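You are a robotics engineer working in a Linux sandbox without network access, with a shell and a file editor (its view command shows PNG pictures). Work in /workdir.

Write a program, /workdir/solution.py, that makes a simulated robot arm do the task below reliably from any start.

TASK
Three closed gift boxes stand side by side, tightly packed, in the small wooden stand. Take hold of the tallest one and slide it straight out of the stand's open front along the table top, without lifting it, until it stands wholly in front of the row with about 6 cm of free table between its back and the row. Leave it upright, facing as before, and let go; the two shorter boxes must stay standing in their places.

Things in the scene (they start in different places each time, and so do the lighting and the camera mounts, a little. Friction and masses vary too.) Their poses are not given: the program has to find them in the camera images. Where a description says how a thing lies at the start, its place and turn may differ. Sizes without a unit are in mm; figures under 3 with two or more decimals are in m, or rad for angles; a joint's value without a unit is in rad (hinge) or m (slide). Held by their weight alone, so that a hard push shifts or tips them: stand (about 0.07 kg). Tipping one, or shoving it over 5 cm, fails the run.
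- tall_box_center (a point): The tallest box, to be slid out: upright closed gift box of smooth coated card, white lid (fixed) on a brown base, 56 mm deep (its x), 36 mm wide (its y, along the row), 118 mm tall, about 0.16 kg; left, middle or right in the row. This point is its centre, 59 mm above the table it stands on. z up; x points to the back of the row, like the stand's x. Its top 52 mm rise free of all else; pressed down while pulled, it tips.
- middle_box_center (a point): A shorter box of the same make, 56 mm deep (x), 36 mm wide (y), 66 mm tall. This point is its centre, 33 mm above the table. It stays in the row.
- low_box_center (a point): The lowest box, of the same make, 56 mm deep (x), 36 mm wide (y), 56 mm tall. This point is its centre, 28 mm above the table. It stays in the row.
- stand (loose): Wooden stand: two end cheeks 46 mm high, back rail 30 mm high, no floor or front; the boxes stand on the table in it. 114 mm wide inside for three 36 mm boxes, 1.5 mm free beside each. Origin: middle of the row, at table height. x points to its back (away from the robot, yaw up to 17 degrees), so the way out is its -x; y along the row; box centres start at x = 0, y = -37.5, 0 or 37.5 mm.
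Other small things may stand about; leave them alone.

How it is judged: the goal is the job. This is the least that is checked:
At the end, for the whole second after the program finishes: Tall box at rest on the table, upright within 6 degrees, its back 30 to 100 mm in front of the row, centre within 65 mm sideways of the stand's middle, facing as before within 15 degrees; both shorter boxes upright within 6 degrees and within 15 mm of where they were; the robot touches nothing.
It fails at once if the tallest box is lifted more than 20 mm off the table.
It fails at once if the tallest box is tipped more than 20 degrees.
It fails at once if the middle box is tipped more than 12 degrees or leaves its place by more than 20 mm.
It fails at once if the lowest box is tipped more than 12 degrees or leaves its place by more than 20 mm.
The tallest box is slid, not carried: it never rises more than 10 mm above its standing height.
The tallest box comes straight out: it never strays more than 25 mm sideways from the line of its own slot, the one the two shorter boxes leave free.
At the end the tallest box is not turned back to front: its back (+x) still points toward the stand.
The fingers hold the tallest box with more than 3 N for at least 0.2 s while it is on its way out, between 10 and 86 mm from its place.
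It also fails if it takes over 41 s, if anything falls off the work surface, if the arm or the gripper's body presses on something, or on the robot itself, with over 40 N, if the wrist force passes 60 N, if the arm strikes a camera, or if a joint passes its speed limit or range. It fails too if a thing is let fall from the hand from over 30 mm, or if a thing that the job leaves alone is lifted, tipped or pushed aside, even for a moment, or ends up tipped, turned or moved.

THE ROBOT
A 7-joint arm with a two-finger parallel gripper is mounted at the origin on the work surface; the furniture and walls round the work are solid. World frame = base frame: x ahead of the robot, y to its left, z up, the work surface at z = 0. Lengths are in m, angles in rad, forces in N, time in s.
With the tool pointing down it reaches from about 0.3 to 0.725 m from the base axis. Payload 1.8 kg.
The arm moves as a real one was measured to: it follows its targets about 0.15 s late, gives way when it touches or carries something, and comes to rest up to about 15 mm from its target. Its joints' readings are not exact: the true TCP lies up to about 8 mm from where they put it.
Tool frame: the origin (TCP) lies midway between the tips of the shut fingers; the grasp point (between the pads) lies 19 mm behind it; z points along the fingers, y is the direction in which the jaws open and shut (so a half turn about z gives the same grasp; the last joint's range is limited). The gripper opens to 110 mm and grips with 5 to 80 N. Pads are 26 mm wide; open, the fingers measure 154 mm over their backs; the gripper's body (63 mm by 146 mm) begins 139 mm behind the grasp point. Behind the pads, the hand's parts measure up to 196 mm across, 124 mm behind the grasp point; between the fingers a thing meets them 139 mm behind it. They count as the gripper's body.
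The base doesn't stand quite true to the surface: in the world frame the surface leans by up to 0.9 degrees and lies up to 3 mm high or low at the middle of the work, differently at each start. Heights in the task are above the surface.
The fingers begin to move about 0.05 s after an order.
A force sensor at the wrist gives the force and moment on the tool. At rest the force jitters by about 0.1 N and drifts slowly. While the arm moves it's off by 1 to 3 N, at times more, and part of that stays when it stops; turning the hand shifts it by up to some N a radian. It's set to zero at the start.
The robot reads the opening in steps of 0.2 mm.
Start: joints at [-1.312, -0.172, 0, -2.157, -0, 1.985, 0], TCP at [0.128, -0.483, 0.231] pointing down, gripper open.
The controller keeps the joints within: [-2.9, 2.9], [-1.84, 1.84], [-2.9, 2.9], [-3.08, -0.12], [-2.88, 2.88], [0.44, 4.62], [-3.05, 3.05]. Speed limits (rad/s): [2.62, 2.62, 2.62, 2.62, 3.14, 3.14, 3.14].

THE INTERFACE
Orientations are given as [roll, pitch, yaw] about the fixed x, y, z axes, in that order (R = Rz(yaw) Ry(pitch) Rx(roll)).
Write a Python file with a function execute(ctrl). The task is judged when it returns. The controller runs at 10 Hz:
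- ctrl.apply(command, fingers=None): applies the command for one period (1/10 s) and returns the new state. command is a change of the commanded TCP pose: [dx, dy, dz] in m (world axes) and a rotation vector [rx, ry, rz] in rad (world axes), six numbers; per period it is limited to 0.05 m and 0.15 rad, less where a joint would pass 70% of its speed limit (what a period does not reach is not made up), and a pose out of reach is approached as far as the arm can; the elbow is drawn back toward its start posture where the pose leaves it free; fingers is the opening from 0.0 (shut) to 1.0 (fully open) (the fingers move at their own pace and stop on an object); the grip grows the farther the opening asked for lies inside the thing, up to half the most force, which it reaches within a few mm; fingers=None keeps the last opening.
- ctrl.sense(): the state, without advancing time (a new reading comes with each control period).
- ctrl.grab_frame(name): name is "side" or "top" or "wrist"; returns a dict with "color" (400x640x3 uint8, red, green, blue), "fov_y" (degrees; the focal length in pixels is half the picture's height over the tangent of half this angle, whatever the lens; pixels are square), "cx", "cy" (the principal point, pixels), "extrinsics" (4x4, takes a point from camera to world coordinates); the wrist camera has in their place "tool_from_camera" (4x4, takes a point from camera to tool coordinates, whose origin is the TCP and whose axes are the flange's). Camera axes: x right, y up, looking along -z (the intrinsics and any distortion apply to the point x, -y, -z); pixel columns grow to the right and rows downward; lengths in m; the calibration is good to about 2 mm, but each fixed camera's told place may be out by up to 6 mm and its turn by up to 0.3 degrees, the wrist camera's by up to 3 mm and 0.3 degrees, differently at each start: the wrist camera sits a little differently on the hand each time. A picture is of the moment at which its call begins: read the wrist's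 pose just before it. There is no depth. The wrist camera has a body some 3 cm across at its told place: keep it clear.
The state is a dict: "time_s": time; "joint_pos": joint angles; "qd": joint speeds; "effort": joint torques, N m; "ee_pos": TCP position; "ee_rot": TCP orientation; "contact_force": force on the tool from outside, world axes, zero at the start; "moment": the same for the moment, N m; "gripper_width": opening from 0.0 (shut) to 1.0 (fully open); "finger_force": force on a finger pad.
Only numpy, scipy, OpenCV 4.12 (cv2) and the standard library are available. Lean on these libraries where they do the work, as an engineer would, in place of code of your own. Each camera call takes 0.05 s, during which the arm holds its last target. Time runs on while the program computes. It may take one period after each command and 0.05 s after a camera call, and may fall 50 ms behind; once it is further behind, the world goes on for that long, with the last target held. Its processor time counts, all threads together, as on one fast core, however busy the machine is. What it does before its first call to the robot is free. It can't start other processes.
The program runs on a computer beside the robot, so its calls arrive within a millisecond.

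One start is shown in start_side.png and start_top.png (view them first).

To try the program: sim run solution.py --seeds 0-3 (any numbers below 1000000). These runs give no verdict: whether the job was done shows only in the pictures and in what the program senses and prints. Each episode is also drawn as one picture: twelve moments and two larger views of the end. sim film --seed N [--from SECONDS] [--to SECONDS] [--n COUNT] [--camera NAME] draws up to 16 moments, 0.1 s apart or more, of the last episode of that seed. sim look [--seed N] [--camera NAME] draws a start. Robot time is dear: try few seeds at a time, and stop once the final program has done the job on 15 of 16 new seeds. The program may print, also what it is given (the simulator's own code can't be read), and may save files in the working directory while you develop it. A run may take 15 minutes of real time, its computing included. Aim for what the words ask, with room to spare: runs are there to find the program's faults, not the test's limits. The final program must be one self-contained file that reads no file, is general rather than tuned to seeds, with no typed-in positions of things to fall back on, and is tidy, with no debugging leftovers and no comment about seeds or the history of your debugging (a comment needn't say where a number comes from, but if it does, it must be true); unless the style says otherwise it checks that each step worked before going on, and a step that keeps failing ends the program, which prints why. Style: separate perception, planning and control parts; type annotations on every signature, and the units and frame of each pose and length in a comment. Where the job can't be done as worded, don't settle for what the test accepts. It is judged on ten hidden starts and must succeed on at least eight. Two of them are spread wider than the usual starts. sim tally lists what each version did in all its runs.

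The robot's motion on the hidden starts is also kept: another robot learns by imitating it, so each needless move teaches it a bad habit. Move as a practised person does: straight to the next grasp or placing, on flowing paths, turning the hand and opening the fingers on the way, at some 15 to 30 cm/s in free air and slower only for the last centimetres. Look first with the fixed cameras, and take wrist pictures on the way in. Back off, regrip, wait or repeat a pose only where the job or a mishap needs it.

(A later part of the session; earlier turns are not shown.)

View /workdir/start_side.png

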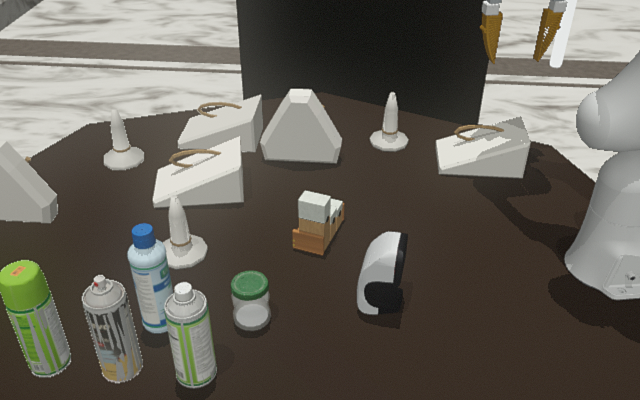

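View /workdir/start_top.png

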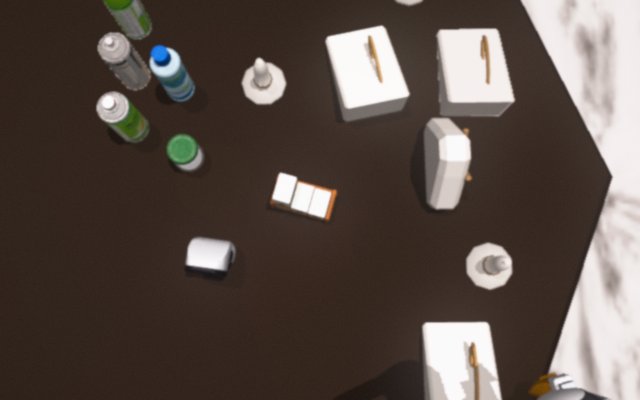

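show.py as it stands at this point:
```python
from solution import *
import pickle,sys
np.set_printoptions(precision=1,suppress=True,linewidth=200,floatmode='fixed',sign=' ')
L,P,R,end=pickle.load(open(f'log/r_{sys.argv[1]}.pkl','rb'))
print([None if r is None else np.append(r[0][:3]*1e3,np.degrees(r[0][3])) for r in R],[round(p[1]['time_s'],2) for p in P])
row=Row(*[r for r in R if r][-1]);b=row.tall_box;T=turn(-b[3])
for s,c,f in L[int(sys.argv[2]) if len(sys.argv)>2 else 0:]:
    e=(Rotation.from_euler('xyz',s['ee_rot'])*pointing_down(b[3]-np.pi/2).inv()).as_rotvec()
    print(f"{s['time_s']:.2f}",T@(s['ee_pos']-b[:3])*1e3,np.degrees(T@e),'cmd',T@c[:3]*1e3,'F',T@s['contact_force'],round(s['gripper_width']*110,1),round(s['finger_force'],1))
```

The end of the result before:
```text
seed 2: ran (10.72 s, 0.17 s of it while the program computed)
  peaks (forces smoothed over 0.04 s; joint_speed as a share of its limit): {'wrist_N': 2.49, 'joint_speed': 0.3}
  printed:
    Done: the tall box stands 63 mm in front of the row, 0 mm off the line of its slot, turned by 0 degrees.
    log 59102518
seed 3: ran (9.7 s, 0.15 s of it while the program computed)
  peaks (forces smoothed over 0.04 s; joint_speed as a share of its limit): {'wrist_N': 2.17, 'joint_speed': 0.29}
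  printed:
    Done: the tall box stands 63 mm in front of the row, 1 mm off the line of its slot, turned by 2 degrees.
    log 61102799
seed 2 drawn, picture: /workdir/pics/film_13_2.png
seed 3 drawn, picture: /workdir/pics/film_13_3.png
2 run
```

```bash
cd /workdir; python3 show.py 59102518; python3 show.py 61102799 25
```

View /workdir/pics/film_13_3.png

```text
[array([607.3,  -5.7,  -0.9, -14.0]), array([607.2,  -5.7,   1.8, -13.7])] [0.0, 0.05, 3.07, 3.42, 9.27]
0.37 [-352.7 -615.0  228.1] [  0.1   0.0  28.5] cmd [ 0.2  0.4  0.0] F [-0.2 -0.1  0.0] 101.0 0.0
0.47 [-352.7 -615.0  228.1] [  0.1   0.0  28.5] cmd [ 1.5  2.7 -0.0] F [ 0.2 -0.1 -0.0] 81.1 0.0
0.57 [-352.6 -615.0  228.1] [  0.1   0.0  28.5] cmd [ 4.0  7.0  0.0] F [-0.4 -0.2 -0.0] 78.3 0.0
0.67 [-350.3 -613.4  227.8] [  0.1   0.1  28.8] cmd [  7.2  12.7   0.0] F [-0.9 -0.3  0.1] 78.1 0.0
0.77 [-344.0 -606.7  226.5] [  0.3   0.2  28.8] cmd [ 10.3  18.9   0.1] F [-0.6 -2.5 -0.5] 77.9 0.0
0.87 [-332.7 -592.3  225.3] [  0.4   0.4  28.4] cmd [ 12.4  24.0   0.5] F [ 0.4 -2.1 -0.0] 77.9 0.0
0.97 [-317.8 -570.6  225.4] [  0.5   0.4  27.6] cmd [ 12.8  26.4   0.8] F [-0.9 -1.2  2.0] 77.9 0.0
1.07 [-302.3 -544.1  226.8] [  0.3   0.4  26.4] cmd [ 11.9  26.2   0.8] F [ 0.7 -1.5  0.9] 77.9 0.0
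1.17 [-288.7 -516.1  228.8] [-0.0  0.3 25.1] cmd [ 11.1  25.1   0.4] F [ 0.0 -0.8  0.3] 77.9 0.0
1.27 [-277.7 -489.0  230.4] [-0.4  0.2 23.6] cmd [11.1 23.9 -0.2] F [-1.4 -1.3  0.4] 77.9 0.0
1.37 [-268.0 -463.7  231.0] [-0.7  0.0 22.0] cmd [12.0 23.1 -0.7] F [-0.6 -0.8 -1.8] 77.9 0.0
1.47 [-257.9 -439.8  230.7] [-0.8 -0.1 20.5] cmd [13.2 22.9 -0.9] F [ 0.1  0.6 -1.5] 77.9 0.0
1.57 [-246.3 -416.5  229.8] [-0.9 -0.3 19.1] cmd [14.3 23.0 -0.8] F [-1.5  0.6 -0.1] 77.9 0.0
1.67 [-232.9 -393.3  228.7] [-0.8 -0.3 17.9] cmd [14.9 23.3 -0.5] F [-1.6  0.1 -1.0] 77.9 0.0
1.77 [-219.3 -369.4  227.1] [-0.6 -0.4 16.7] cmd [15.0 23.7 -0.2] F [ 1.0 -1.2 -0.7] 77.9 0.0
1.87 [-207.1 -344.8  225.6] [-0.5 -0.3 15.5] cmd [ 15.1  23.8   0.3] F [ 0.3 -0.7 -0.5] 77.9 0.0
1.97 [-194.4 -320.8  225.9] [-0.6 -0.3 14.4] cmd [ 15.6  23.8   0.7] F [-0.4  0.7 -0.2] 77.9 0.0
2.07 [-180.2 -297.2  227.8] [-0.8 -0.5 13.3] cmd [ 15.9  23.8   0.6] F [ 0.8 -0.5 -1.2] 77.9 0.0
2.17 [-165.3 -273.8  229.6] [-0.9 -0.6 12.2] cmd [ 15.8  24.1   0.1] F [-1.0  0.6  0.4] 77.9 0.0
2.27 [-150.1 -250.0  230.4] [-0.7 -0.7 11.1] cmd [15.4 24.4 -0.5] F [ 1.1 -0.4 -0.3] 77.9 0.0
2.37 [-134.8 -224.9  230.2] [-0.2 -0.7  9.9] cmd [15.0 24.6 -0.7] F [-1.2  0.2  0.4] 77.9 0.0
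2.47 [-119.8 -198.2  229.4] [ 0.6 -0.6  8.7] cmd [14.5 24.3 -0.6] F [-0.3 -1.1 -0.7] 77.9 0.0
2.57 [-105.4 -171.8  228.7] [ 1.3 -0.5  7.5] cmd [14.2 23.6 -0.4] F [-0.0 -0.6  1.0] 77.9 0.0
2.67 [ -91.5 -147.4  228.2] [ 1.5 -0.3  6.4] cmd [14.0 23.0 -0.5] F [-1.4 -0.4 -1.0] 77.9 0.0
2.77 [ -77.6 -124.0  227.9] [ 1.3 -0.2  5.3] cmd [14.0 23.0 -1.4] F [-0.6  1.3 -1.8] 77.9 0.0
2.87 [ -63.6 -100.9  227.3] [ 0.9 -0.3  4.2] cmd [13.9 23.3 -3.0] F [-1.0 -0.1  0.4] 77.9 0.0
2.97 [-49.5 -77.8 225.6] [ 0.6 -0.4  3.1] cmd [13.2 22.5 -5.1] F [ 0.4 -0.9  1.4] 77.9 0.0
3.07 [-35.6 -54.9 222.0] [ 0.4 -0.5  2.1] cmd [11.2 19.7 -7.5] F [-0.7  0.2  0.5] 77.9 0.0
3.22 [-18.0 -24.4 211.4] [ 0.5 -0.3  0.7] cmd [  8.9  11.3 -10.0] F [ 0.6  0.6 -0.3] 77.9 0.0
3.32 [ -9.9 -14.8 202.5] [ 0.6  0.1  0.1] cmd [  7.4  11.0 -18.3] F [ 1.0 -0.5  0.8] 77.9 0.0
3.42 [ -4.3  -9.3 190.5] [ 0.4  0.7 -0.5] cmd [  1.1   1.6 -13.3] F [ 0.5 -0.3  1.7] 77.9 0.0
3.57 [ -5.1  -2.7 166.6] [-0.1  2.6 -0.9] cmd [ -0.2   0.7 -13.5] F [-0.0  1.2 -0.8] 77.9 0.0
3.67 [ -4.9  -1.5 155.9] [-0.2  3.0 -0.9] cmd [  1.5   0.7 -20.5] F [-0.1 -1.1  0.5] 77.9 0.0
3.77 [ -2.0  -1.2 144.6] [-0.2  2.7 -0.8] cmd [  1.5   0.5 -11.9] F [-0.8  0.5  1.1] 77.9 0.0
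3.87 [ -0.2  -0.6 128.6] [-0.2  2.2 -0.6] cmd [  0.6   0.4 -11.6] F [ 0.1 -0.5  1.0] 77.9 0.0
3.97 [   0.4    0.5  113.3] [-0.1  1.6 -0.4] cmd [  0.1   0.2 -10.0] F [ 0.3  0.5 -0.7] 77.9 0.0
4.07 [   0.7    1.1  101.8] [-0.1  0.9 -0.2] cmd [-0.1 -0.1 -6.9] F [ 1.3 -0.3 -1.5] 77.9 0.0
4.17 [  1.1   1.4  93.6] [-0.1  0.2 -0.1] cmd [-0.2 -0.3 -4.4] F [-1.9 -0.1 -0.3] 77.9 0.0
4.27 [  1.7   1.0  88.1] [-0.1 -0.2 -0.0] cmd [-0.3 -0.4 -2.4] F [ 0.4  0.3 -0.4] 77.9 0.0
4.37 [  2.4   0.1  84.7] [-0.2 -0.5 -0.1] cmd [-0.5 -0.3 -1.0] F [-0.6 -0.2 -0.4] 77.9 0.0
4.47 [ 3.1 -1.1 83.0] [-0.4 -0.7 -0.1] cmd [-0.7 -0.0 -0.2] F [-0.4  0.3  0.0] 77.9 0.0
4.57 [ 3.6 -2.2 82.2] [-0.6 -0.8 -0.1] cmd [-0.9  0.3  0.0] F [ 0.2  0.2  0.1] 77.9 0.0
4.67 [ 3.6 -3.2 81.6] [-0.8 -0.8 -0.1] cmd [-1.1  0.7  0.0] F [ 0.1 -0.0  0.4] 77.9 0.0
4.77 [ 3.6 -3.6 81.3] [-0.9 -0.8 -0.2] cmd [-1.1  1.0  0.1] F [ 0.1  0.1  0.1] 77.9 0.0
4.87 [ 3.2 -3.0 81.4] [-0.8 -0.7 -0.4] cmd [-1.1  1.1  0.2] F [ 0.1 -0.1 -0.0] 77.9 0.0
4.97 [ 2.8 -1.9 81.7] [-0.6 -0.7 -0.8] cmd [-1.0  0.9  0.2] F [-0.2 -0.5 -0.0] 77.9 0.0
5.07 [ 2.4 -0.8 82.0] [-0.4 -0.6 -1.0] cmd [-0.9  0.6  0.1] F [-0.3 -0.3 -0.4] 77.9 0.0
5.17 [ 2.1 -0.0 82.2] [-0.2 -0.5 -1.0] cmd [-0.7  0.3 -0.0] F [-0.1 -0.5 -0.3] 77.9 0.0
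5.27 [  1.8   0.4  82.1] [ 0.0 -0.4 -0.8] cmd [-0.6  0.0 -0.0] F [ 0.2 -0.3 -0.0] 77.9 0.0
5.37 [  1.5   0.6  82.0] [ 0.2 -0.3 -0.5] cmd [-0.5 -0.1 -0.0] F [-0.2 -0.1 -0.3] 77.9 0.0
5.47 [  1.3   0.7  81.8] [ 0.2 -0.2 -0.3] cmd [-0.5 -0.2  0.0] F [-0.1 -0.3  0.1] 77.9 0.0
5.57 [  1.2   0.7  81.7] [ 0.2 -0.2 -0.1] cmd [-0.4 -0.2  0.1] F [-0.2 -0.2  0.0] 70.5 0.0
5.67 [  1.1   0.8  81.7] [ 0.2 -0.2  0.1] cmd [ 0.0  0.0  0.0] F [-0.5 -0.5  0.5] 61.1 0.4
5.77 [  1.1   1.0  81.9] [ 0.2 -0.2  0.1] cmd [ 0.0  0.0  0.0] F [-0.1 -0.5 -1.5] 55.2 9.0
5.87 [  1.0   1.0  81.8] [ 0.2 -0.2  0.2] cmd [ 0.9  1.0 -0.7] F [-0.3 -0.3 -0.3] 53.9 37.9
5.97 [  0.9   1.0  81.8] [ 0.1 -0.2  0.2] cmd [-1.5 -0.3 -0.5] F [-0.4 -0.4  0.8] 53.9 39.5
6.07 [  0.8   1.1  81.8] [ 0.1 -0.2  0.1] cmd [-3.1 -0.2 -0.3] F [-0.1 -0.4  1.2] 53.9 39.5
6.17 [  0.6   1.3  81.7] [ 0.0 -0.2  0.1] cmd [-5.2 -0.0 -0.2] F [ 1.1 -0.4  0.9] 53.9 39.2
6.27 [-1.3  1.6 81.7] [-0.0 -0.1  0.1] cmd [-7.5 -0.1 -0.2] F [ 2.2 -1.2  1.4] 53.9 39.2
6.37 [-6.6  2.0 81.8] [-0.1  0.1  0.1] cmd [-9.2 -0.2 -0.1] F [ 1.5  0.9  1.7] 53.9 39.0
6.47 [-15.4   2.3  81.9] [-0.2  0.5  0.1] cmd [-9.5 -0.3 -0.1] F [ 2.0  0.9  2.1] 53.9 39.0
6.57 [-26.3   2.1  82.0] [-0.3  0.8  0.2] cmd [-9.1 -0.4  0.0] F [ 2.2  0.3  1.0] 53.9 39.0
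6.67 [-36.7   1.8  82.0] [-0.3  0.9  0.2] cmd [-8.2 -0.3 -0.2] F [ 0.5 -0.8  0.6] 53.9 39.0
6.77 [-46.1   1.2  81.9] [-0.3  0.8  0.2] cmd [-7.5 -0.2 -0.3] F [ 2.1  0.8  1.2] 53.9 39.0
6.87 [-54.4   0.5  81.8] [-0.2  0.6  0.2] cmd [-7.0 -0.0 -0.2] F [ 1.6  0.1  2.3] 53.9 39.0
6.97 [-61.9  -0.0  81.6] [-0.1  0.3  0.2] cmd [-7.0  0.2  0.0] F [ 1.3 -0.3  1.4] 53.9 39.0
7.07 [-69.2  -0.3  81.5] [-0.1  0.0  0.2] cmd [-7.1  0.3 -0.1] F [ 0.9 -0.0  1.4] 53.9 39.0
7.17 [-76.4  -0.2  81.4] [-0.0 -0.1  0.3] cmd [-7.3  0.4 -0.1] F [ 1.7  0.1  1.5] 53.9 39.0
7.27 [-83.7   0.1  81.4] [ 0.0 -0.2  0.3] cmd [-7.5  0.4 -0.1] F [ 1.3 -0.9  2.4] 53.9 39.0
7.37 [-91.0   0.4  81.4] [ 0.0 -0.2  0.4] cmd [-7.2  0.3  0.1] F [ 0.6 -0.1  1.6] 53.9 39.0
7.47 [-98.5   0.8  81.4] [ 0.1 -0.1  0.5] cmd [-5.9  0.2 -0.1] F [ 1.4 -0.4  1.4] 53.9 39.0
7.57 [-105.6    0.9   81.4] [ 0.1 -0.1  0.6] cmd [-4.0  0.1 -0.1] F [ 1.1 -0.1  1.7] 53.9 39.0
7.67 [-111.5    0.7   81.4] [ 0.1 -0.0  0.7] cmd [-1.9  0.0 -0.1] F [ 1.0  0.1  0.9] 53.9 39.0
7.77 [-115.3    0.4   81.4] [ 0.1 -0.0  0.7] cmd [-0.2  0.1 -0.2] F [-0.1  0.0  0.4] 53.9 39.0
7.87 [-116.9    0.1   81.4] [ 0.1 -0.0  0.7] cmd [ 0.6  0.2 -0.4] F [ 0.0 -0.0  0.6] 53.9 39.0
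7.97 [-117.0    0.0   81.3] [ 0.1 -0.1  0.6] cmd [ 0.7  0.3 -0.3] F [ 0.4 -0.0  1.6] 53.9 39.1
8.07 [-117.0   -0.1   81.3] [ 0.1 -0.1  0.5] cmd [ 0.6  0.3  0.0] F [-0.7 -0.0  0.4] 57.7 0.0
8.17 [-117.9   -0.3   80.6] [ 0.1  0.0  0.4] cmd [ 0.0  0.0  0.0] F [ 0.1 -0.5 -0.1] 68.3 0.0
8.27 [-118.0   -0.2   80.5] [ 0.1  0.0  0.3] cmd [ 0.0  0.0  0.0] F [-0.2  0.0 -0.0] 76.8 0.0
8.37 [-118.0   -0.2   80.5] [ 0.1  0.0  0.2] cmd [ 0.0  0.0  1.3] F [-0.1 -0.1  0.0] 77.9 0.0
8.47 [-118.0   -0.3   80.5] [ 0.1  0.0  0.2] cmd [ 0.9  0.4  6.7] F [ 0.3 -0.1  0.0] 77.9 0.0
8.57 [-117.3   -0.1   81.7] [ 0.1 -0.1  0.2] cmd [  0.9   0.4  13.0] F [-0.1 -0.5 -1.5] 77.9 0.0
8.67 [-112.6    1.4   88.5] [ 0.3 -0.9  0.1] cmd [  0.7   0.3  15.3] F [ 0.2  0.4 -1.7] 77.9 0.0
8.77 [-106.9    3.4  102.3] [ 0.6 -1.7  0.1] cmd [-0.7 -0.1 16.4] F [ 0.1 -0.2 -1.8] 77.9 0.0
8.87 [-105.7    3.8  120.0] [ 0.5 -1.9  0.0] cmd [-2.4 -0.7 14.8] F [-0.2 -0.3  0.1] 77.9 0.1
8.97 [-106.8    3.2  138.6] [ 0.4 -1.7 -0.1] cmd [-2.8 -0.8  7.3] F [-0.2 -0.5  0.1] 77.9 0.0
9.07 [-110.1    1.8  152.8] [ 0.2 -1.3 -0.1] cmd [-2.4 -0.6  0.3] F [ 0.6 -0.8  1.6] 77.9 0.0
9.17 [-114.3    0.4  158.1] [ 0.0 -0.8 -0.2] cmd [-1.4 -0.2 -1.8] F [ 0.2 -1.0  1.0] 77.9 0.0
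9.27 [-117.7   -0.7  156.8] [-0.1 -0.2 -0.2] cmd [-0.2  0.2 -2.3] F [ 0.0 -0.4 -0.2] 77.9 0.0
[array([684.3, -93.4,  -5.3,   1.9]), array([683.0, -93.9,  -0.7,   1.8])] [0.0, 0.05, 2.85, 3.2, 8.25]
2.85 [-66.0 -30.7 225.3] [ 0.3 -0.0  2.0] cmd [19.8 11.6 -7.7] F [ 1.2 -0.2  0.5] 77.9 0.0
3.00 [-37.6 -13.4 214.1] [ 0.5  0.4  1.3] cmd [ 17.2   6.4 -10.7] F [ 0.6  1.3 -0.6] 77.9 0.0
3.10 [-25.1  -9.5 204.7] [ 0.6  0.8  0.8] cmd [ 14.9   6.3 -19.0] F [-2.1 -0.2 -0.1] 77.9 0.0
3.20 [-13.2  -6.5 192.3] [ 0.7  1.1  0.2] cmd [  4.3   1.3 -13.9] F [ 0.2 -0.9  0.9] 77.9 0.0
3.35 [ -6.1   0.3 166.7] [ 0.9  2.5 -0.1] cmd [  1.1   0.6 -13.6] F [ 0.6 -0.1 -2.1] 77.9 0.0
3.45 [ -4.7   0.9 155.5] [ 0.9  2.9 -0.3] cmd [  1.8  -0.1 -20.6] F [-1.0  0.6 -0.6] 77.9 0.0
3.55 [ -1.4  -1.4 144.8] [ 0.6  2.5 -0.4] cmd [  1.4  -0.2 -11.6] F [-0.4  1.1  1.5] 77.9 0.0
3.65 [  1.3  -3.0 129.6] [ 0.3  1.9 -0.4] cmd [  0.5   0.5 -11.6] F [ 0.9 -1.0  0.2] 77.9 0.0
3.75 [  2.7  -3.2 114.6] [ 0.0  1.3 -0.2] cmd [ -0.4   0.9 -10.3] F [-0.5 -0.0 -0.2] 77.9 0.0
3.85 [  3.7  -2.7 102.4] [-0.2  0.7 -0.1] cmd [-0.8  1.0 -7.3] F [-0.4 -0.5 -0.6] 77.9 0.0
3.95 [ 4.3 -2.4 92.8] [-0.5  0.2  0.1] cmd [-1.1  0.8 -4.5] F [ 0.3  0.1 -0.3] 77.9 0.0
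4.05 [ 4.4 -2.8 86.1] [-0.7 -0.1  0.2] cmd [-1.3  0.7 -2.2] F [-0.2 -0.3 -0.3] 77.9 0.0
4.15 [ 3.7 -3.3 82.6] [-0.9 -0.3  0.1] cmd [-1.3  0.8 -0.4] F [ 0.4 -0.2 -1.0] 77.9 0.0
4.25 [ 2.5 -3.2 82.2] [-0.9 -0.4 -0.1] cmd [-1.1  1.0  0.4] F [ 0.0 -0.1 -0.5] 77.9 0.0
4.35 [ 1.2 -2.7 83.5] [-0.7 -0.4 -0.4] cmd [-0.8  1.0  0.3] F [-0.4 -0.5 -0.5] 77.9 0.0
4.45 [ 0.3 -1.9 85.0] [-0.6 -0.4 -0.7] cmd [-0.4  0.8 -0.4] F [-0.4 -0.2  0.4] 70.5 0.0
4.55 [-0.3 -1.2 85.5] [-0.4 -0.4 -1.0] cmd [ 0.0  0.0  0.0] F [-0.1  0.2  0.2] 61.1 0.0
4.65 [-0.6 -0.8 85.2] [-0.4 -0.4 -1.2] cmd [ 0.0  0.0  0.0] F [-0.6  0.0  2.5] 55.2 10.9
4.75 [-0.6 -0.7 85.2] [-0.4 -0.4 -1.3] cmd [-0.8 -0.8  0.2] F [ 0.5 -0.1  0.1] 54.3 39.8
4.85 [-0.7 -0.8 85.2] [-0.3 -0.4 -1.5] cmd [-1.0  0.2 -0.3] F [ 0.3  0.4 -0.1] 54.3 39.8
4.95 [-0.8 -0.8 85.2] [-0.3 -0.3 -1.4] cmd [-2.9  0.1 -0.3] F [ 0.1  0.3  0.5] 54.3 39.7
5.05 [-1.6 -1.1 85.2] [-0.2 -0.3 -1.1] cmd [-5.2  0.0 -0.2] F [ 1.2 -0.2  0.5] 54.3 39.8
5.15 [-3.9 -1.5 85.1] [-0.1 -0.3 -0.7] cmd [-7.3  0.1 -0.2] F [ 1.6 -0.1  1.2] 54.3 39.8
5.25 [-8.4 -1.9 85.0] [-0.0 -0.2 -0.3] cmd [-8.9  0.2 -0.1] F [ 1.8 -1.0  1.6] 54.3 39.8
5.35 [-15.4  -2.1  85.0] [ 0.0 -0.0 -0.0] cmd [-9.5  0.3  0.0] F [ 2.2 -0.1  1.6] 54.3 39.8
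5.45 [-24.5  -2.0  84.8] [ 0.0  0.2  0.2] cmd [-9.6  0.4  0.0] F [ 1.7 -0.3  1.7] 54.3 39.8
5.55 [-34.6  -1.6  84.7] [ 0.0  0.3  0.3] cmd [-9.2  0.4  0.1] F [ 1.9 -0.7  0.1] 54.3 39.8
5.65 [-45.0  -1.2  84.6] [ 0.0  0.5  0.3] cmd [-8.6  0.3 -0.3] F [ 1.3  0.0  1.6] 54.3 39.8
5.75 [-54.8  -0.9  84.4] [ 0.0  0.5  0.3] cmd [-7.9  0.1  0.0] F [ 1.2  0.3  1.3] 54.3 39.8
5.85 [-63.9  -0.7  84.2] [-0.0  0.4  0.2] cmd [-7.3  0.0 -0.0] F [ 0.4 -0.1  0.5] 54.3 39.8
5.95 [-72.3  -0.5  84.1] [-0.0  0.3  0.1] cmd [-7.0 -0.0 -0.2] F [ 0.9  0.1  0.5] 54.3 39.8
6.05 [-80.1  -0.5  83.8] [-0.0  0.2  0.0] cmd [-6.9 -0.1 -0.2] F [ 0.2 -0.5  1.0] 54.3 39.8
6.15 [-87.3  -0.6  83.7] [-0.0  0.1 -0.0] cmd [-6.9 -0.1 -0.1] F [ 0.3 -0.5  0.1] 54.3 39.8
6.25 [-94.4  -0.7  83.5] [-0.0  0.0 -0.0] cmd [-6.6 -0.1 -0.3] F [ 0.1  0.4  0.8] 54.3 39.8
6.35 [-101.3   -0.8   83.3] [-0.0 -0.0 -0.1] cmd [-5.4 -0.0 -0.1] F [ 0.5  0.9 -0.2] 54.3 39.8
6.45 [-107.9   -0.9   83.2] [-0.0 -0.1 -0.1] cmd [-3.7  0.0 -0.3] F [ 0.6 -0.4  0.2] 54.3 39.8
6.55 [-113.3   -0.9   83.1] [-0.0 -0.1 -0.0] cmd [-1.7  0.0 -0.2] F [ 0.0  0.0 -0.2] 54.3 39.8
6.65 [-116.9   -0.7   83.1] [-0.0 -0.1 -0.0] cmd [-0.2  0.0 -0.3] F [ 0.4  0.4 -0.2] 54.3 39.8
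6.75 [-118.4   -0.5   83.0] [-0.1 -0.1 -0.0] cmd [ 0.6 -0.0 -0.3] F [ 0.5  0.2  0.2] 54.3 39.8
6.85 [-118.5   -0.4   83.0] [-0.1 -0.2 -0.0] cmd [ 0.6 -0.1 -0.3] F [-0.0 -0.2  1.0] 54.3 39.7
6.95 [-118.5   -0.4   83.0] [-0.1 -0.2 -0.0] cmd [ 0.6 -0.1 -0.1] F [-0.1 -0.0  1.4] 54.3 39.7
7.05 [-118.5   -0.4   83.0] [-0.1 -0.2 -0.0] cmd [ 0.6 -0.1  0.0] F [ 0.3 -0.0 -0.3] 57.9 0.0
7.15 [-118.5   -0.3   82.9] [-0.1 -0.2 -0.0] cmd [ 0.0  0.0  0.0] F [ 0.2 -0.1 -0.4] 68.3 0.0
7.25 [-118.5   -0.2   82.9] [-0.1 -0.2  0.0] cmd [ 0.0  0.0  0.0] F [ 0.2 -0.2 -0.4] 76.8 0.0
7.35 [-118.5   -0.2   82.8] [-0.1 -0.2  0.0] cmd [ 0.0  0.0  1.3] F [-0.2 -0.2 -0.3] 77.9 0.0
7.45 [-118.5   -0.2   82.8] [-0.1 -0.2  0.0] cmd [ 0.6 -0.2  6.2] F [ 0.1 -0.1 -0.2] 77.9 0.0
7.55 [-118.0   -0.4   84.0] [-0.1 -0.3 -0.0] cmd [ 0.6 -0.2 12.6] F [-0.1 -0.1 -1.9] 77.9 0.0
7.65 [-113.9   -1.6   90.6] [-0.3 -0.9 -0.0] cmd [ 0.4 -0.1 14.8] F [-1.0 -0.5 -1.5] 77.9 0.0
7.75 [-108.6   -3.3  104.3] [-0.5 -1.8 -0.0] cmd [-0.8  0.3 16.0] F [-0.3 -0.2 -1.2] 77.9 0.0
7.85 [-107.7   -3.9  121.9] [-0.6 -1.9 -0.1] cmd [-2.4  0.8 14.4] F [-0.6 -1.9 -0.0] 77.9 0.0
7.95 [-109.4   -3.6  140.0] [-0.6 -1.6 -0.1] cmd [-2.7  0.9  6.9] F [-0.5  0.2  1.5] 77.9 0.0
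8.05 [-113.0   -2.5  153.4] [-0.5 -1.1 -0.1] cmd [-2.1  0.8  0.1] F [ 0.2 -0.6  1.7] 77.9 0.0
8.15 [-116.9   -1.1  158.1] [-0.3 -0.6 -0.1] cmd [-1.1  0.5 -1.8] F [-0.3 -0.2  1.4] 77.9 0.0
8.25 [-120.1   -0.0  156.3] [-0.1 -0.0 -0.0] cmd [ 0.1  0.1 -2.1] F [-0.6  0.4 -0.2] 77.9 0.0
```

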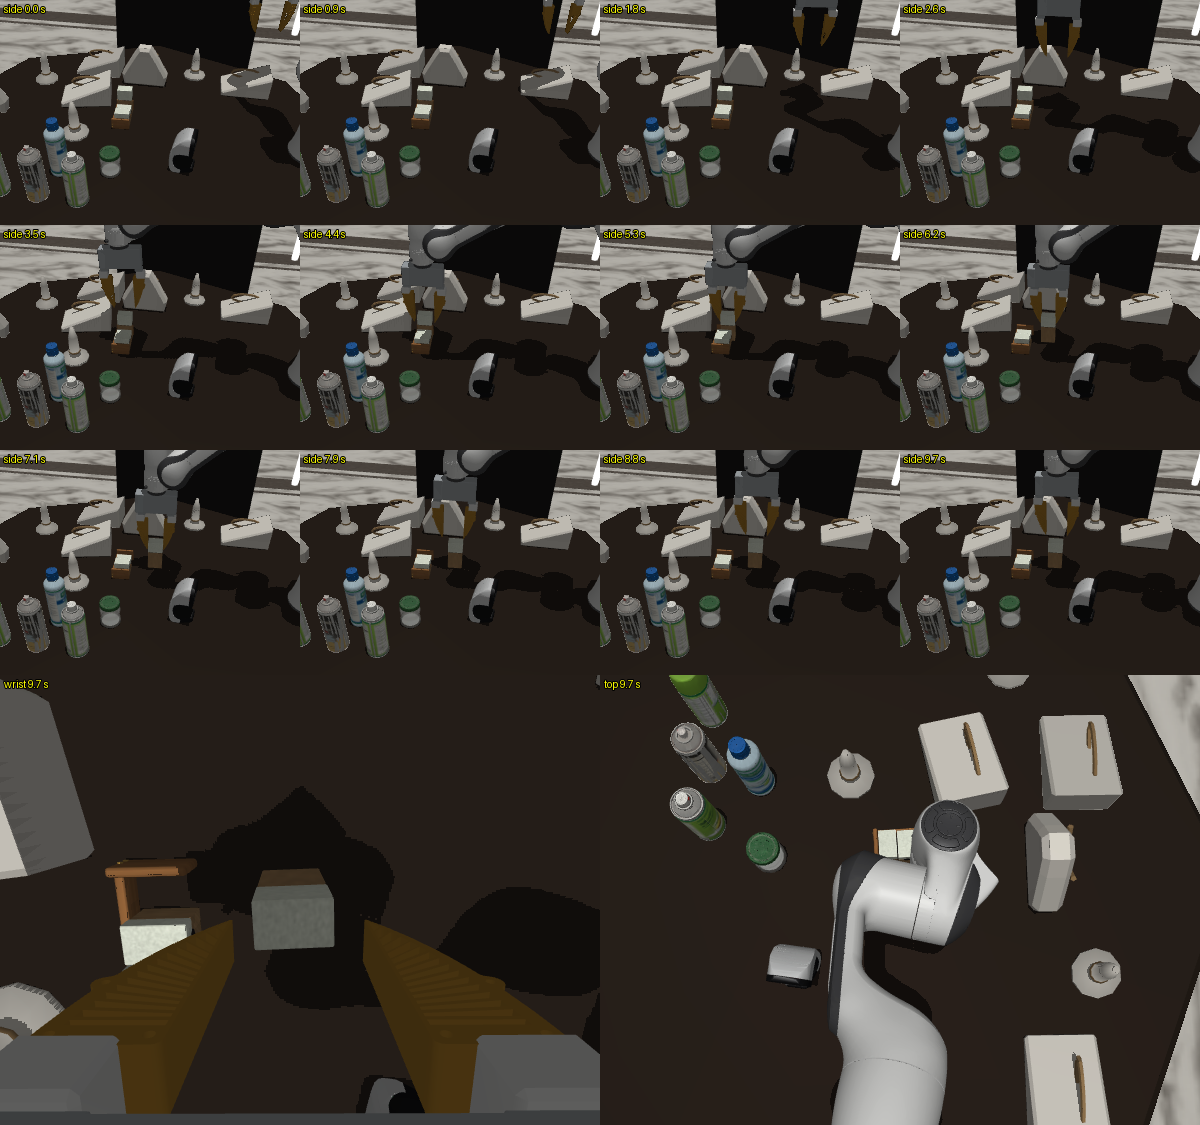

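```bash
cd /workdir; cat > ident.py <<'E'
import numpy as np,pickle,glob,cv2
from scipy.spatial.transform import Rotation as R
np.set_printoptions(precision=2,suppress=True,linewidth=200,floatmode='fixed',sign=' ')
DH=[(0,.333,0),(0,0,-1),(0,.316,1),(.0825,0,1),(-.0825,.384,-1),(0,0,1),(.088,0,1)]
def frames(q):
    T=np.eye(4);F=[]
    for (a,d,al),t in zip(DH,q):
        A=np.eye(4);A[:3,:3]=R.from_euler('XZ',(al*np.pi/2,t)).as_matrix();A[:3,3]=(a,-al*d,d*(al==0));T=T@A;F.append(T)
    return F
def jac(q,p):
    return np.array([np.r_[np.cross(T[:3,2],p-T[:3,3]),T[:3,2]] for T in frames(q)]).T
if __name__=='__main__':
  L,P,_,_=pickle.load(open('log/r_59102518.pkl','rb'))
  s=P[0][1];T=frames(s['joint_pos'])[-1];print(T[:3,:3].T@(s['ee_pos']-T[:3,3])*1e3)
  cp=s['ee_pos'].copy();cr=R.from_euler('xyz',s['ee_rot'])
  for s,c,f in L:
    cp=cp+c[:3];cr=R.from_rotvec(c[3:])*cr
    e=np.r_[cp-s['ee_pos'],(cr*R.from_euler('xyz',s['ee_rot']).inv()).as_rotvec()]
    J=jac(s['joint_pos'],s['ee_pos'])
    print(f"{s['time_s']:.2f}",'e',np.degrees(np.linalg.pinv(J)@e),'qd',np.degrees(s['qd']),np.degrees(s['joint_pos'][[2,4]]))
E
python3 ident.py
```

```text
[  0.00  -0.00 348.30]
0.37 e [ 0.02 -0.17  0.03 -0.21  0.01  0.16  0.06] qd [-0.03 -0.04 -0.01  0.01  0.00  0.02  0.02] [-0.00 -0.00]
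0.47 e [ 0.14 -0.49  0.20 -0.56  0.04  0.23  0.47] qd [-0.09 -0.08 -0.00 -0.06  0.02  0.01 -0.01] [ 0.00  0.00]
0.57 e [ 0.43 -1.27  0.65 -1.40  0.13  0.34  1.51] qd [ 0.04 -0.08  0.62 -0.01 -0.02 -0.01 -0.13] [ 0.01 -0.00]
0.67 e [ 0.83 -2.62  1.30 -2.82  0.30  0.48  3.37] qd [ 2.20 -0.35  3.98 -1.48  0.00 -0.02  2.97] [ 0.23 -0.00]
0.77 e [ 1.21 -4.32  1.92 -4.47  0.63  0.64  5.26] qd [ 6.16 -5.39  8.79 -7.44  0.12 -0.02 16.74] [ 0.86  0.00]
0.87 e [ 1.44 -5.83  2.35 -5.80  1.06  0.76  6.65] qd [ 10.01 -13.09  13.88 -14.39   3.09   0.03  28.72] [ 2.00  0.16]
0.97 e [ 1.49 -6.69  2.55 -6.45  1.47  0.77  7.38] qd [ 12.91 -20.92  17.55 -19.99   5.59  -0.01  37.32] [ 3.58  0.61]
1.07 e [ 1.39 -6.73  2.53 -6.31  1.82  0.64  7.48] qd [ 14.34 -26.34  19.08 -23.31   7.56  -0.01  41.76] [ 5.42  1.29]
1.17 e [ 1.27 -6.10  2.45 -5.59  2.10  0.40  7.30] qd [ 14.55 -27.92  18.35 -23.50   8.73   0.01  41.97] [ 7.29  2.12]
1.27 e [ 1.23 -5.05  2.47 -4.53  2.32  0.11  7.12] qd [ 14.14 -25.76  16.94 -21.33   9.63  -0.18  40.52] [ 9.05  3.04]
1.37 e [ 1.26 -3.81  2.61 -3.32  2.47 -0.20  7.07] qd [ 14.30 -20.68  16.11 -17.22  10.19   0.06  39.28] [ 10.69   4.03]
1.47 e [ 1.33 -2.60  2.84 -2.13  2.56 -0.48  7.11] qd [ 15.19 -14.27  16.17 -11.77  10.28   0.01  39.28] [ 12.30   5.06]
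1.57 e [ 1.37 -1.56  3.06 -1.07  2.58 -0.72  7.19] qd [16.26 -7.47 16.71 -5.89  9.99  0.04 40.21] [ 13.95   6.08]
1.67 e [ 1.37 -0.74  3.22 -0.20  2.52 -0.93  7.27] qd [17.31 -1.52 17.38 -0.42  9.27 -0.00 41.38] [ 15.66   7.06]
1.77 e [ 1.31 -0.02  3.34  0.66  2.39 -1.10  7.36] qd [17.89 -0.04 17.60  0.13  8.50  0.41 41.91] [ 17.40   7.96]
1.87 e [ 1.17  0.96  3.47  1.79  2.20 -1.26  7.48] qd [ 18.01   0.08  17.71   1.55   7.45   0.00  42.39] [ 19.16   8.77]
1.97 e [ 0.94  2.19  3.60  2.93  1.96 -1.38  7.61] qd [ 17.71   3.12  17.73   6.97   5.39   0.12  43.58] [ 20.93   9.41]
2.07 e [ 0.68  3.40  3.72  3.85  1.67 -1.44  7.74] qd [ 17.31   8.53  17.28  12.44   3.07   0.02  44.64] [ 22.68   9.84]
2.17 e [ 0.45  4.41  3.82  4.53  1.34 -1.46  7.89] qd [ 16.71  14.63  16.72  16.61   0.60   0.06  45.32] [ 24.38  10.03]
2.27 e [ 0.28  5.15  3.90  5.03  0.89 -1.42  8.09] qd [ 16.16  20.03  15.99  19.64   0.03   0.01  45.67] [ 26.02  10.03]
2.37 e [ 0.16  5.63  4.01  5.41  0.13 -1.33  8.40] qd [15.95 24.13 15.29 22.17 -0.08  0.08 45.85] [ 27.59  10.03]
2.47 e [ 0.07  5.96  4.14  5.72 -1.06 -1.20  8.84] qd [16.08 26.94 14.50 24.07 -0.13  0.03 45.96] [ 29.08  10.03]
2.57 e [ 0.09  6.28  4.21  6.05 -2.41 -1.14  9.37] qd [17.26 28.95 13.31 26.17 -8.75 -0.06 48.53] [ 30.47   9.62]
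2.67 e [ 0.29  6.72  4.11  6.45 -3.53 -1.23  9.83] qd [ 18.66  30.58  12.07  27.94 -15.67   0.04  50.97] [ 31.73   8.37]
2.77 e [ 0.67  7.31  3.84  6.87 -4.46 -1.44 10.20] qd [ 20.63  32.43  10.46  29.69 -20.97   0.01  52.61] [ 32.85   6.52]
2.87 e [ 1.22  8.04  3.38  7.31 -5.21 -1.73 10.46] qd [ 23.16  34.40   7.77  31.07 -24.50  -0.09  53.05] [ 33.76   4.24]
2.97 e [ 1.91  8.66  2.67  7.64 -5.69 -2.09 10.36] qd [ 26.30  36.98   4.18  32.25 -26.39  -0.03  52.13] [ 34.35   1.68]
3.07 e [ 2.51  8.72  1.68  7.51 -5.65 -2.37  9.53] qd [ 28.41  39.05   0.08  32.56 -26.02  -0.02  48.54] [34.51 -0.95]
3.22 e [ 1.97  6.07 -0.05  5.41 -3.89 -2.50  5.44] qd [ 17.73  32.67  -0.95  23.89 -16.23  -0.33  27.47] [34.51 -4.35]
3.32 e [ 2.43  6.07 -0.35  4.28 -4.09 -1.09  5.56] qd [ 17.94  26.44  -9.74  18.33 -13.62   0.12  18.29] [33.96 -5.81]
3.42 e [ 1.87  4.22 -0.52  2.01 -3.05  0.37  4.03] qd [ 20.90  26.03 -12.81  13.08 -11.94   0.09  16.90] [32.79 -7.11]
3.57 e [ 0.73  1.22 -0.49 -0.38 -1.71  2.29  1.99] qd [12.21 15.34 -9.04  3.00 -4.63  1.85  5.73] [30.97 -8.33]
3.67 e [ 0.46  0.60 -0.56 -2.86 -1.87  5.45  1.86] qd [ 10.91   8.34 -11.31  -0.48  -2.33   8.41   0.25] [29.98 -8.64]
3.77 e [ 0.29 -0.16 -0.49 -4.13 -1.75  6.64  1.80] qd [ 11.17   6.52 -13.16 -12.09  -3.04  24.19   0.16] [28.74 -8.90]
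3.87 e [ 0.23 -0.72 -0.45 -4.33 -1.64  6.62  1.80] qd [ 10.59   5.26 -12.43 -17.52  -2.58  29.17   0.39] [27.45 -9.19]
3.97 e [ 0.21 -1.04 -0.46 -4.03 -1.56  6.06  1.81] qd [ 10.17   2.48 -11.67 -17.21  -1.87  27.71   0.41] [26.25 -9.41]
4.07 e [ 0.20 -1.12 -0.47 -3.44 -1.43  5.17  1.78] qd [  9.56  -0.28 -11.09 -15.05  -0.90  23.02  -0.04] [25.11 -9.55]
4.17 e [ 0.19 -1.12 -0.47 -2.81 -1.26  4.21  1.69] qd [  8.79  -0.04 -10.22 -10.37   0.04  17.00   0.02] [24.05 -9.60]
4.27 e [ 0.15 -1.12 -0.41 -2.28 -1.02  3.31  1.51] qd [ 8.06  0.01 -9.61 -6.37  0.04 11.11  0.03] [23.05 -9.60]
4.37 e [ 0.08 -1.16 -0.30 -1.91 -0.68  2.59  1.26] qd [ 7.60  0.06 -8.87 -2.89 -0.00  5.90 -0.01] [22.13 -9.60]
4.47 e [-0.04 -1.21 -0.15 -1.72 -0.25  2.12  0.95] qd [ 7.16 -0.00 -8.05 -0.51 -0.03  1.78 -0.15] [21.29 -9.60]
4.57 e [-0.19 -1.26  0.01 -1.65  0.23  1.85  0.59] qd [ 6.65  0.00 -7.19  0.09 -0.13  0.35 -0.01] [20.53 -9.60]
4.67 e [-0.38 -1.29  0.19 -1.61  0.77  1.67  0.20] qd [ 6.39 -0.28 -6.67 -0.01 -0.01 -0.01  0.09] [19.84 -9.60]
4.77 e [-0.56 -1.31  0.35 -1.57  1.26  1.52 -0.25] qd [ 6.11 -0.68 -6.38  0.06  3.14 -0.01 -0.05] [19.18 -9.46]
4.87 e [-0.69 -1.30  0.46 -1.53  1.52  1.38 -0.76] qd [ 5.66 -0.87 -6.03 -0.01  5.05  0.04 -0.01] [18.56 -9.04]
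4.97 e [-0.80 -1.28  0.54 -1.50  1.60  1.24 -1.33] qd [ 5.29 -0.98 -5.70  0.10  5.62 -0.01 -0.01] [17.98 -8.50]
5.07 e [-0.85 -1.24  0.59 -1.47  1.58  1.11 -1.80] qd [ 4.88 -0.75 -5.44 -0.07  5.91  0.01 -3.24] [17.43 -7.92]
5.17 e [-0.84 -1.22  0.58 -1.43  1.46  0.97 -2.00] qd [ 4.59 -0.46 -5.36 -0.06  5.53  0.01 -5.21] [16.88 -7.34]
5.27 e [-0.78 -1.21  0.55 -1.39  1.32  0.83 -1.99] qd [ 4.41 -0.42 -5.31 -0.07  4.59 -0.03 -5.73] [16.34 -6.83]
5.37 e [-0.70 -1.21  0.52 -1.35  1.18  0.71 -1.86] qd [ 4.55 -0.23 -5.20  0.06  3.70 -0.06 -5.21] [15.82 -6.42]
5.47 e [-0.63 -1.22  0.48 -1.32  1.08  0.58 -1.68] qd [ 4.72 -0.31 -5.19 -0.02  2.69  0.00 -4.09] [15.29 -6.11]
5.57 e [-0.59 -1.24  0.44 -1.28  1.03  0.47 -1.52] qd [ 4.99 -0.26 -5.23 -0.01  2.06 -0.03 -2.99] [14.77 -5.87]
5.67 e [-0.58 -1.24  0.42 -1.29  1.06  0.48 -1.41] qd [ 5.05 -0.46 -5.17 -0.04  2.17 -0.86 -2.00] [14.25 -5.68]
5.77 e [-0.58 -1.21  0.40 -1.29  1.05  0.49 -1.37] qd [ 4.99 -0.46 -5.11 -0.24  1.33  1.87 -1.57] [13.74 -5.46]
5.87 e [-0.50 -0.98  0.39 -1.04  1.01  0.50 -1.26] qd [ 4.73 -0.39 -4.81 -0.04  1.88 -0.04 -1.29] [13.24 -5.28]
5.97 e [-0.51 -1.13  0.39 -1.31  1.03  0.56 -1.21] qd [ 4.71 -0.32 -4.71  0.03  1.23 -0.02 -0.46] [12.76 -5.12]
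6.07 e [-0.54 -1.53  0.44 -1.94  1.15  0.72 -1.20] qd [ 4.58 -0.25 -4.62  0.01  1.15  0.05 -0.12] [12.30 -5.00]
6.17 e [-0.58 -2.23  0.52 -3.00  1.32  1.04 -1.19] qd [ 4.36 -0.92 -4.20 -0.90  1.37  0.01 -0.03] [11.86 -4.88]
6.27 e [-0.61 -3.10  0.61 -4.33  1.48  1.54 -1.17] qd [ 4.03 -3.92 -3.34 -5.23  2.41  0.05  0.07] [11.48 -4.69]
6.37 e [-0.63 -3.87  0.65 -5.52  1.60  2.17 -1.15] qd [  4.17  -8.24  -2.59 -11.02   3.33   0.10   0.00] [11.19 -4.40]
6.47 e [-0.64 -4.32  0.62 -6.27  1.67  2.90 -1.16] qd [  4.26 -12.06  -2.18 -16.11   3.90  -0.02   0.03] [10.95 -4.04]
6.57 e [-0.63 -4.49  0.56 -6.57  1.69  3.57 -1.16] qd [  4.12 -14.58  -2.05 -20.07   4.04   3.50  -0.00] [10.73 -3.64]
6.67 e [-0.59 -4.41  0.49 -6.50  1.71  3.95 -1.17] qd [  3.90 -15.56  -2.18 -21.91   3.77   7.28  -0.06] [10.51 -3.25]
6.77 e [-0.52 -4.20  0.43 -6.19  1.72  4.02 -1.16] qd [  3.70 -15.09  -2.31 -21.78   3.58   9.33   0.09] [10.27 -2.88]
6.87 e [-0.43 -3.95  0.40 -5.77  1.74  3.85 -1.12] qd [  3.62 -14.24  -2.28 -20.69   3.16   9.83  -0.05] [10.04 -2.55]
6.97 e [-0.33 -3.73  0.38 -5.35  1.78  3.52 -1.06] qd [  3.63 -13.13  -2.19 -18.89   2.96   8.93  -0.03] [ 9.81 -2.25]
7.07 e [-0.24 -3.54  0.37 -5.01  1.80  3.21 -0.97] qd [  3.85 -12.08  -2.09 -17.03   2.86   7.09  -0.07] [ 9.59 -1.95]
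7.17 e [-0.15 -3.42  0.35 -4.77  1.82  2.96 -0.84] qd [  4.06 -11.29  -1.79 -15.52   2.80   5.62   0.06] [ 9.40 -1.67]
7.27 e [-0.08 -3.36  0.33 -4.62  1.84  2.76 -0.67] qd [  4.14 -10.73  -1.68 -14.51   2.73   4.41   0.06] [ 9.23 -1.39]
7.37 e [-0.02 -3.30  0.29 -4.45  1.83  2.58 -0.47] qd [  4.28 -10.56  -1.46 -13.89   2.73   3.48   0.12] [ 9.07 -1.12]
7.47 e [ 0.01 -3.06  0.23 -4.10  1.77  2.45 -0.25] qd [  4.31 -10.30  -1.38 -13.10   2.63   2.46  -0.05] [ 8.91 -0.84]
7.57 e [ 0.01 -2.61  0.15 -3.51  1.65  2.32 -0.02] qd [  3.98  -9.15  -1.67 -11.63   2.29   1.88  -0.04] [ 8.75 -0.59]
7.67 e [-0.01 -2.05  0.07 -2.78  1.51  2.16  0.21] qd [ 3.66 -7.03 -1.97 -8.87  1.71  1.64 -0.09] [ 8.57 -0.39]
7.77 e [-0.03 -1.47  0.02 -2.08  1.36  2.03  0.44] qd [ 3.04 -4.21 -2.42 -5.42  1.12  1.21  0.01] [ 8.34 -0.25]
7.87 e [-0.03 -1.06  0.00 -1.61  1.24  1.92  0.68] qd [ 2.73 -1.26 -2.67 -1.81  0.58  1.13 -0.05] [ 8.09 -0.17]
7.97 e [-0.01 -0.87  0.01 -1.40  1.14  1.85  0.93] qd [ 2.39 -0.04 -2.57 -0.08  0.51  0.05  0.03] [ 7.82 -0.12]
8.07 e [ 0.01 -0.74  0.02 -1.22  1.06  1.77  1.11] qd [ 2.44  0.05 -2.56 -1.02  0.03  0.51  1.48] [ 7.57 -0.10]
8.17 e [ 0.01 -0.74  0.02 -1.12  1.06  1.77  0.94] qd [ 2.50  0.01 -2.26 -0.31 -0.01  0.10  1.69] [ 7.33 -0.10]
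8.27 e [-0.00 -0.74  0.01 -1.12  1.07  1.77  0.82] qd [ 2.40  0.09 -2.30  0.06 -0.05 -0.15  0.71] [ 7.10 -0.10]
8.37 e [-0.01 -0.87  0.01 -1.06  1.09  1.58  0.76] qd [ 2.10 -0.02 -2.27  0.00  0.09  0.10  0.18] [ 6.88 -0.10]
8.47 e [ 0.00 -1.40  0.02 -0.56  1.15  0.56  0.79] qd [ 2.08 -0.06 -2.08  0.07  0.02 -0.02  0.09] [ 6.66 -0.10]
8.57 e [ 0.01 -2.45  0.04  0.22  1.31 -1.40  0.73] qd [ 2.04 -2.89 -2.07  0.75 -0.05 -0.05  0.53] [ 6.45 -0.10]
8.67 e [ 0.02 -3.23  0.04  0.94  1.46 -3.74  0.64] qd [ 2.13 -8.19 -1.92  4.75  0.33 -0.76  0.46] [ 6.25 -0.09]
8.77 e [ 0.03 -3.47  0.01  1.41  1.54 -5.62  0.56] qd [  1.98 -13.14  -1.93  10.20   0.79 -18.79   0.25] [ 6.07 -0.03]
8.87 e [ 0.03 -3.03 -0.04  1.59  1.52 -6.02  0.53] qd [  1.95 -15.95  -1.84  12.19   1.04 -28.83  -0.01] [ 5.88  0.07]
8.97 e [ 0.02 -1.81 -0.07  1.27  1.44 -4.88  0.54] qd [  1.84 -15.12  -1.92  11.33   1.00 -29.48   0.02] [ 5.69  0.17]
9.07 e [ 0.02 -0.41 -0.08  0.69  1.35 -3.02  0.54] qd [  1.78 -10.07  -1.86   6.00   0.79 -20.87  -0.01] [ 5.50  0.25]
9.17 e [ 0.02  0.49 -0.09  0.52  1.32 -1.82  0.49] qd [ 1.75 -2.38 -1.73 -0.06  0.47 -8.26  0.03] [ 5.32  0.31]
9.27 e [ 0.02  0.81 -0.10  0.62  1.33 -1.23  0.41] qd [ 1.56  2.12 -1.67 -0.06  0.25 -3.21 -0.09] [ 5.15  0.34]
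```

```bash
cd /workdir; cat > surro.py <<'E'
from ident import *
from scipy.optimize import least_squares
Q0=np.array([-1.312,-.172,0,-2.157,0,1.985,0])
def fk(q):
    F=frames(q);T=F[-1];p=T[:3,3]+T[:3,2]*.3483
    return p,R.from_matrix(T[:3,:3]),np.array([np.r_[np.cross(A[:3,2],p-A[:3,3]),A[:3,2]] for A in F]).T
def ik(qt,cp,cr,k):
    for it in range(3):
        p,r,J=fk(qt);Jp=np.linalg.pinv(J)
        qt=qt+Jp@np.r_[cp-p,(cr*r.inv()).as_rotvec()]+(it==0)*k*(np.eye(7)-Jp@J)@(Q0-qt)
    return qt
def advance(q,v,a,b,T,par,ramp=.1):
    d,tau,w=par;n=max(int(round(T/.005)),1);h=T/n
    for i in range(n):
        t=a+(b-a)*min((i+1)*h/ramp,1)
        v=(v+h*w*w*(t-q));fr=h*w*w*d
        v=np.sign(v)*np.maximum(np.abs(v)-fr,0)/(1+h*w*w*tau);q=q+h*v
    return q,v
if __name__=='__main__':
  for n in sorted(glob.glob('log/r_*')):
    L,P,_,_=pickle.load(open(n,'rb'));s0=P[0][1]
    def targets(k):
        qt=s0['joint_pos'].copy();cp,cr,_=fk(qt);out=[]
        for s,c,f in L:
            cp=cp+c[:3];cr=R.from_rotvec(c[3:])*cr;qt=ik(qt,cp,cr,k);out.append(qt)
        return np.array(out)
    Q=np.array([s['joint_pos'] for s,_,_ in L]);ts=[s['time_s'] for s,_,_ in L]
    for k in(.03,.04,.05,.06):
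        QT=targets(k)
        def res(x):
            par=x.reshape(3,7);q=s0['joint_pos'].copy();v=q*0;a=q;o=[]
            for i,b in enumerate(QT):
                if i and ts[i]-ts[i-1]>.11:q,v=advance(q,v,a,a,ts[i]-ts[i-1]-.1,par)
                q,v=advance(q,v,a,b,.1,par);a=b;o.append(q)
            return np.degrees(np.array(o)-Q).ravel()
        r=least_squares(res,np.r_[[.01]*7,[.15]*7,[12]*7],x_scale=np.r_[[.01]*7,[.1]*7,[10]*7],max_nfev=12,bounds=(0,60))
        x=r.x.reshape(3,7);print(n,k,'rms',r.fun.reshape(-1,7).std(0),'\n d',np.degrees(x[0]),'tau',x[1],'w',x[2])
E
time python3 surro.py
```

```text
log/r_59102518.pkl 0.03 rms [ 8.51  0.94  8.92  0.55  3.65  0.46  2.53] 
 d [ 1.68  0.05  0.67  1.21  0.01  2.18  0.00] tau [ 0.00  0.27  0.20  0.21  0.44  0.11  0.19] w [  3.59  56.79  59.99   8.57  58.98   7.62  58.87]
log/r_59102518.pkl 0.04 rms [ 8.27  0.74  9.21  0.55  3.07  0.44  2.18] 
 d [ 0.67  0.35  0.63  1.24  0.00  1.95  0.12] tau [ 0.01  0.25  0.38  0.21  0.44  0.13  0.18] w [  8.97  22.41  37.57   8.97  36.56   9.18  35.45]
log/r_59102518.pkl 0.05 rms [ 8.13  0.61  9.50  0.55  2.65  0.38  1.94] 
 d [ 1.19  0.47  0.58  1.31  0.00  2.18  0.07] tau [ 0.00  0.24  0.53  0.20  0.45  0.12  0.18] w [  9.53  44.72  59.49   8.53  59.30   8.37  59.41]
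log/r_59102518.pkl 0.06 rms [ 8.30  0.56  9.71  0.55  2.34  0.35  1.74] 
 d [ 1.87  0.53  1.35  1.34  0.27  2.16  0.22] tau [ 0.00  0.23  0.59  0.20  0.42  0.13  0.18] w [  5.17  20.24  48.99   8.51  43.58   8.85  43.15]
log/r_61102799.pkl 0.03 rms [ 3.25  0.51  5.09  0.61  2.21  0.71  1.58] 
 d [ 4.90  0.26  0.07  1.56  0.07  1.72  0.27] tau [ 0.03  0.25  0.17  0.22  0.26  0.19  0.21] w [  3.53   8.98  36.77  12.59  35.43  14.12  27.20]
log/r_61102799.pkl 0.04 rms [ 4.02  0.52  4.70  0.62  1.73  0.67  1.28] 
 d [ 2.27  0.46  0.30  1.60  0.00  1.84  0.06] tau [ 0.03  0.24  0.20  0.22  0.31  0.19  0.21] w [  4.48   7.69  34.41  12.30  35.18  14.31  25.27]
log/r_61102799.pkl 0.05 rms [ 3.70  0.55  4.55  0.60  1.38  0.63  1.10] 
 d [ 2.54  0.60  0.72  1.66  0.00  2.04  0.02] tau [ 0.01  0.23  0.21  0.21  0.32  0.17  0.21] w [  5.28   6.68  50.44   9.15  45.88  11.17  45.48]
log/r_61102799.pkl 0.06 rms [ 3.48  0.58  4.46  0.60  1.13  0.61  0.96] 
 d [ 2.54  0.70  1.35  1.68  0.00  2.09  0.00] tau [ 0.00  0.22  0.20  0.21  0.33  0.17  0.21] w [  9.23   6.43  59.70   9.05  53.52  10.41  54.37]

real	0m27.979s
user	0m46.063s
sys	0m0.080s
```

```bash
cd /workdir; cat > fit2.py <<'E'
from surro import *
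for n in sorted(glob.glob('log/r_*')):
    L,P,_,_=pickle.load(open(n,'rb'));s0=P[0][1]
    Q=np.array([s['joint_pos'] for s,_,_ in L]);ts=[s['time_s'] for s,_,_ in L]
    cp,cr,_=fk(s0['joint_pos']);QT=[]
    for i,(s,c,f) in enumerate(L):
        cp=cp+c[:3];cr=R.from_rotvec(c[3:])*cr;QT.append(ik(Q[min(i+3,len(Q)-1)],cp,cr,0))
    for ramp in(.005,.1):
        def res(x):
            par=x.reshape(3,7);q=s0['joint_pos'].copy();v=q*0;a=q;o=[]
            for i,b in enumerate(QT):
                if i and ts[i]-ts[i-1]>.11:q,v=advance(q,v,a,a,ts[i]-ts[i-1]-.1,par,ramp)
                q,v=advance(q,v,a,b,.1,par,ramp);a=b;o.append(q)
            return np.degrees(np.array(o)-Q).ravel()
        r=least_squares(res,np.r_[[.02]*7,[.15]*7,[12]*7],x_scale=np.r_[[.01]*7,[.1]*7,[10]*7],max_nfev=15,bounds=(0,60))
        x=r.x.reshape(3,7);print(n,ramp,'rms',r.fun.reshape(-1,7).std(0),'\n d',np.degrees(x[0]),'tau',x[1],'w',x[2])
E
python3 fit2.py
```

```text
log/r_59102518.pkl 0.005 rms [ 0.27  0.56  0.70  0.58  0.44  0.32  0.27] 
 d [ 0.00  0.98  0.67  1.56  1.27  2.25  1.32] tau [ 0.27  0.23  0.13  0.23  0.17  0.18  0.22] w [ 59.96   4.39   5.38   6.48   5.19   7.87   7.11]
log/r_59102518.pkl 0.1 rms [ 0.31  0.57  0.70  0.55  0.49  0.29  0.24] 
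 d [ 0.01  0.88  0.59  1.46  1.20  2.24  1.30] tau [ 0.23  0.19  0.09  0.19  0.13  0.14  0.17] w [ 60.00   4.88   6.28   8.51   5.74  10.08   9.28]
log/r_61102799.pkl 0.005 rms [ 0.23  0.61  0.63  0.64  0.32  0.56  0.20] 
 d [ 0.00  1.25  0.26  1.78  1.21  2.28  1.43] tau [ 0.26  0.22  0.16  0.25  0.15  0.21  0.21] w [ 16.47   4.82   4.97   6.55   5.13   7.29   7.07]
log/r_61102799.pkl 0.1 rms [ 0.24  0.59  0.64  0.61  0.34  0.54  0.18] 
 d [ 0.00  1.24  0.28  1.74  1.12  2.21  1.40] tau [ 0.21  0.18  0.11  0.21  0.13  0.17  0.16] w [ 60.00   5.59   5.89   8.92   5.60  10.02   9.03]
```

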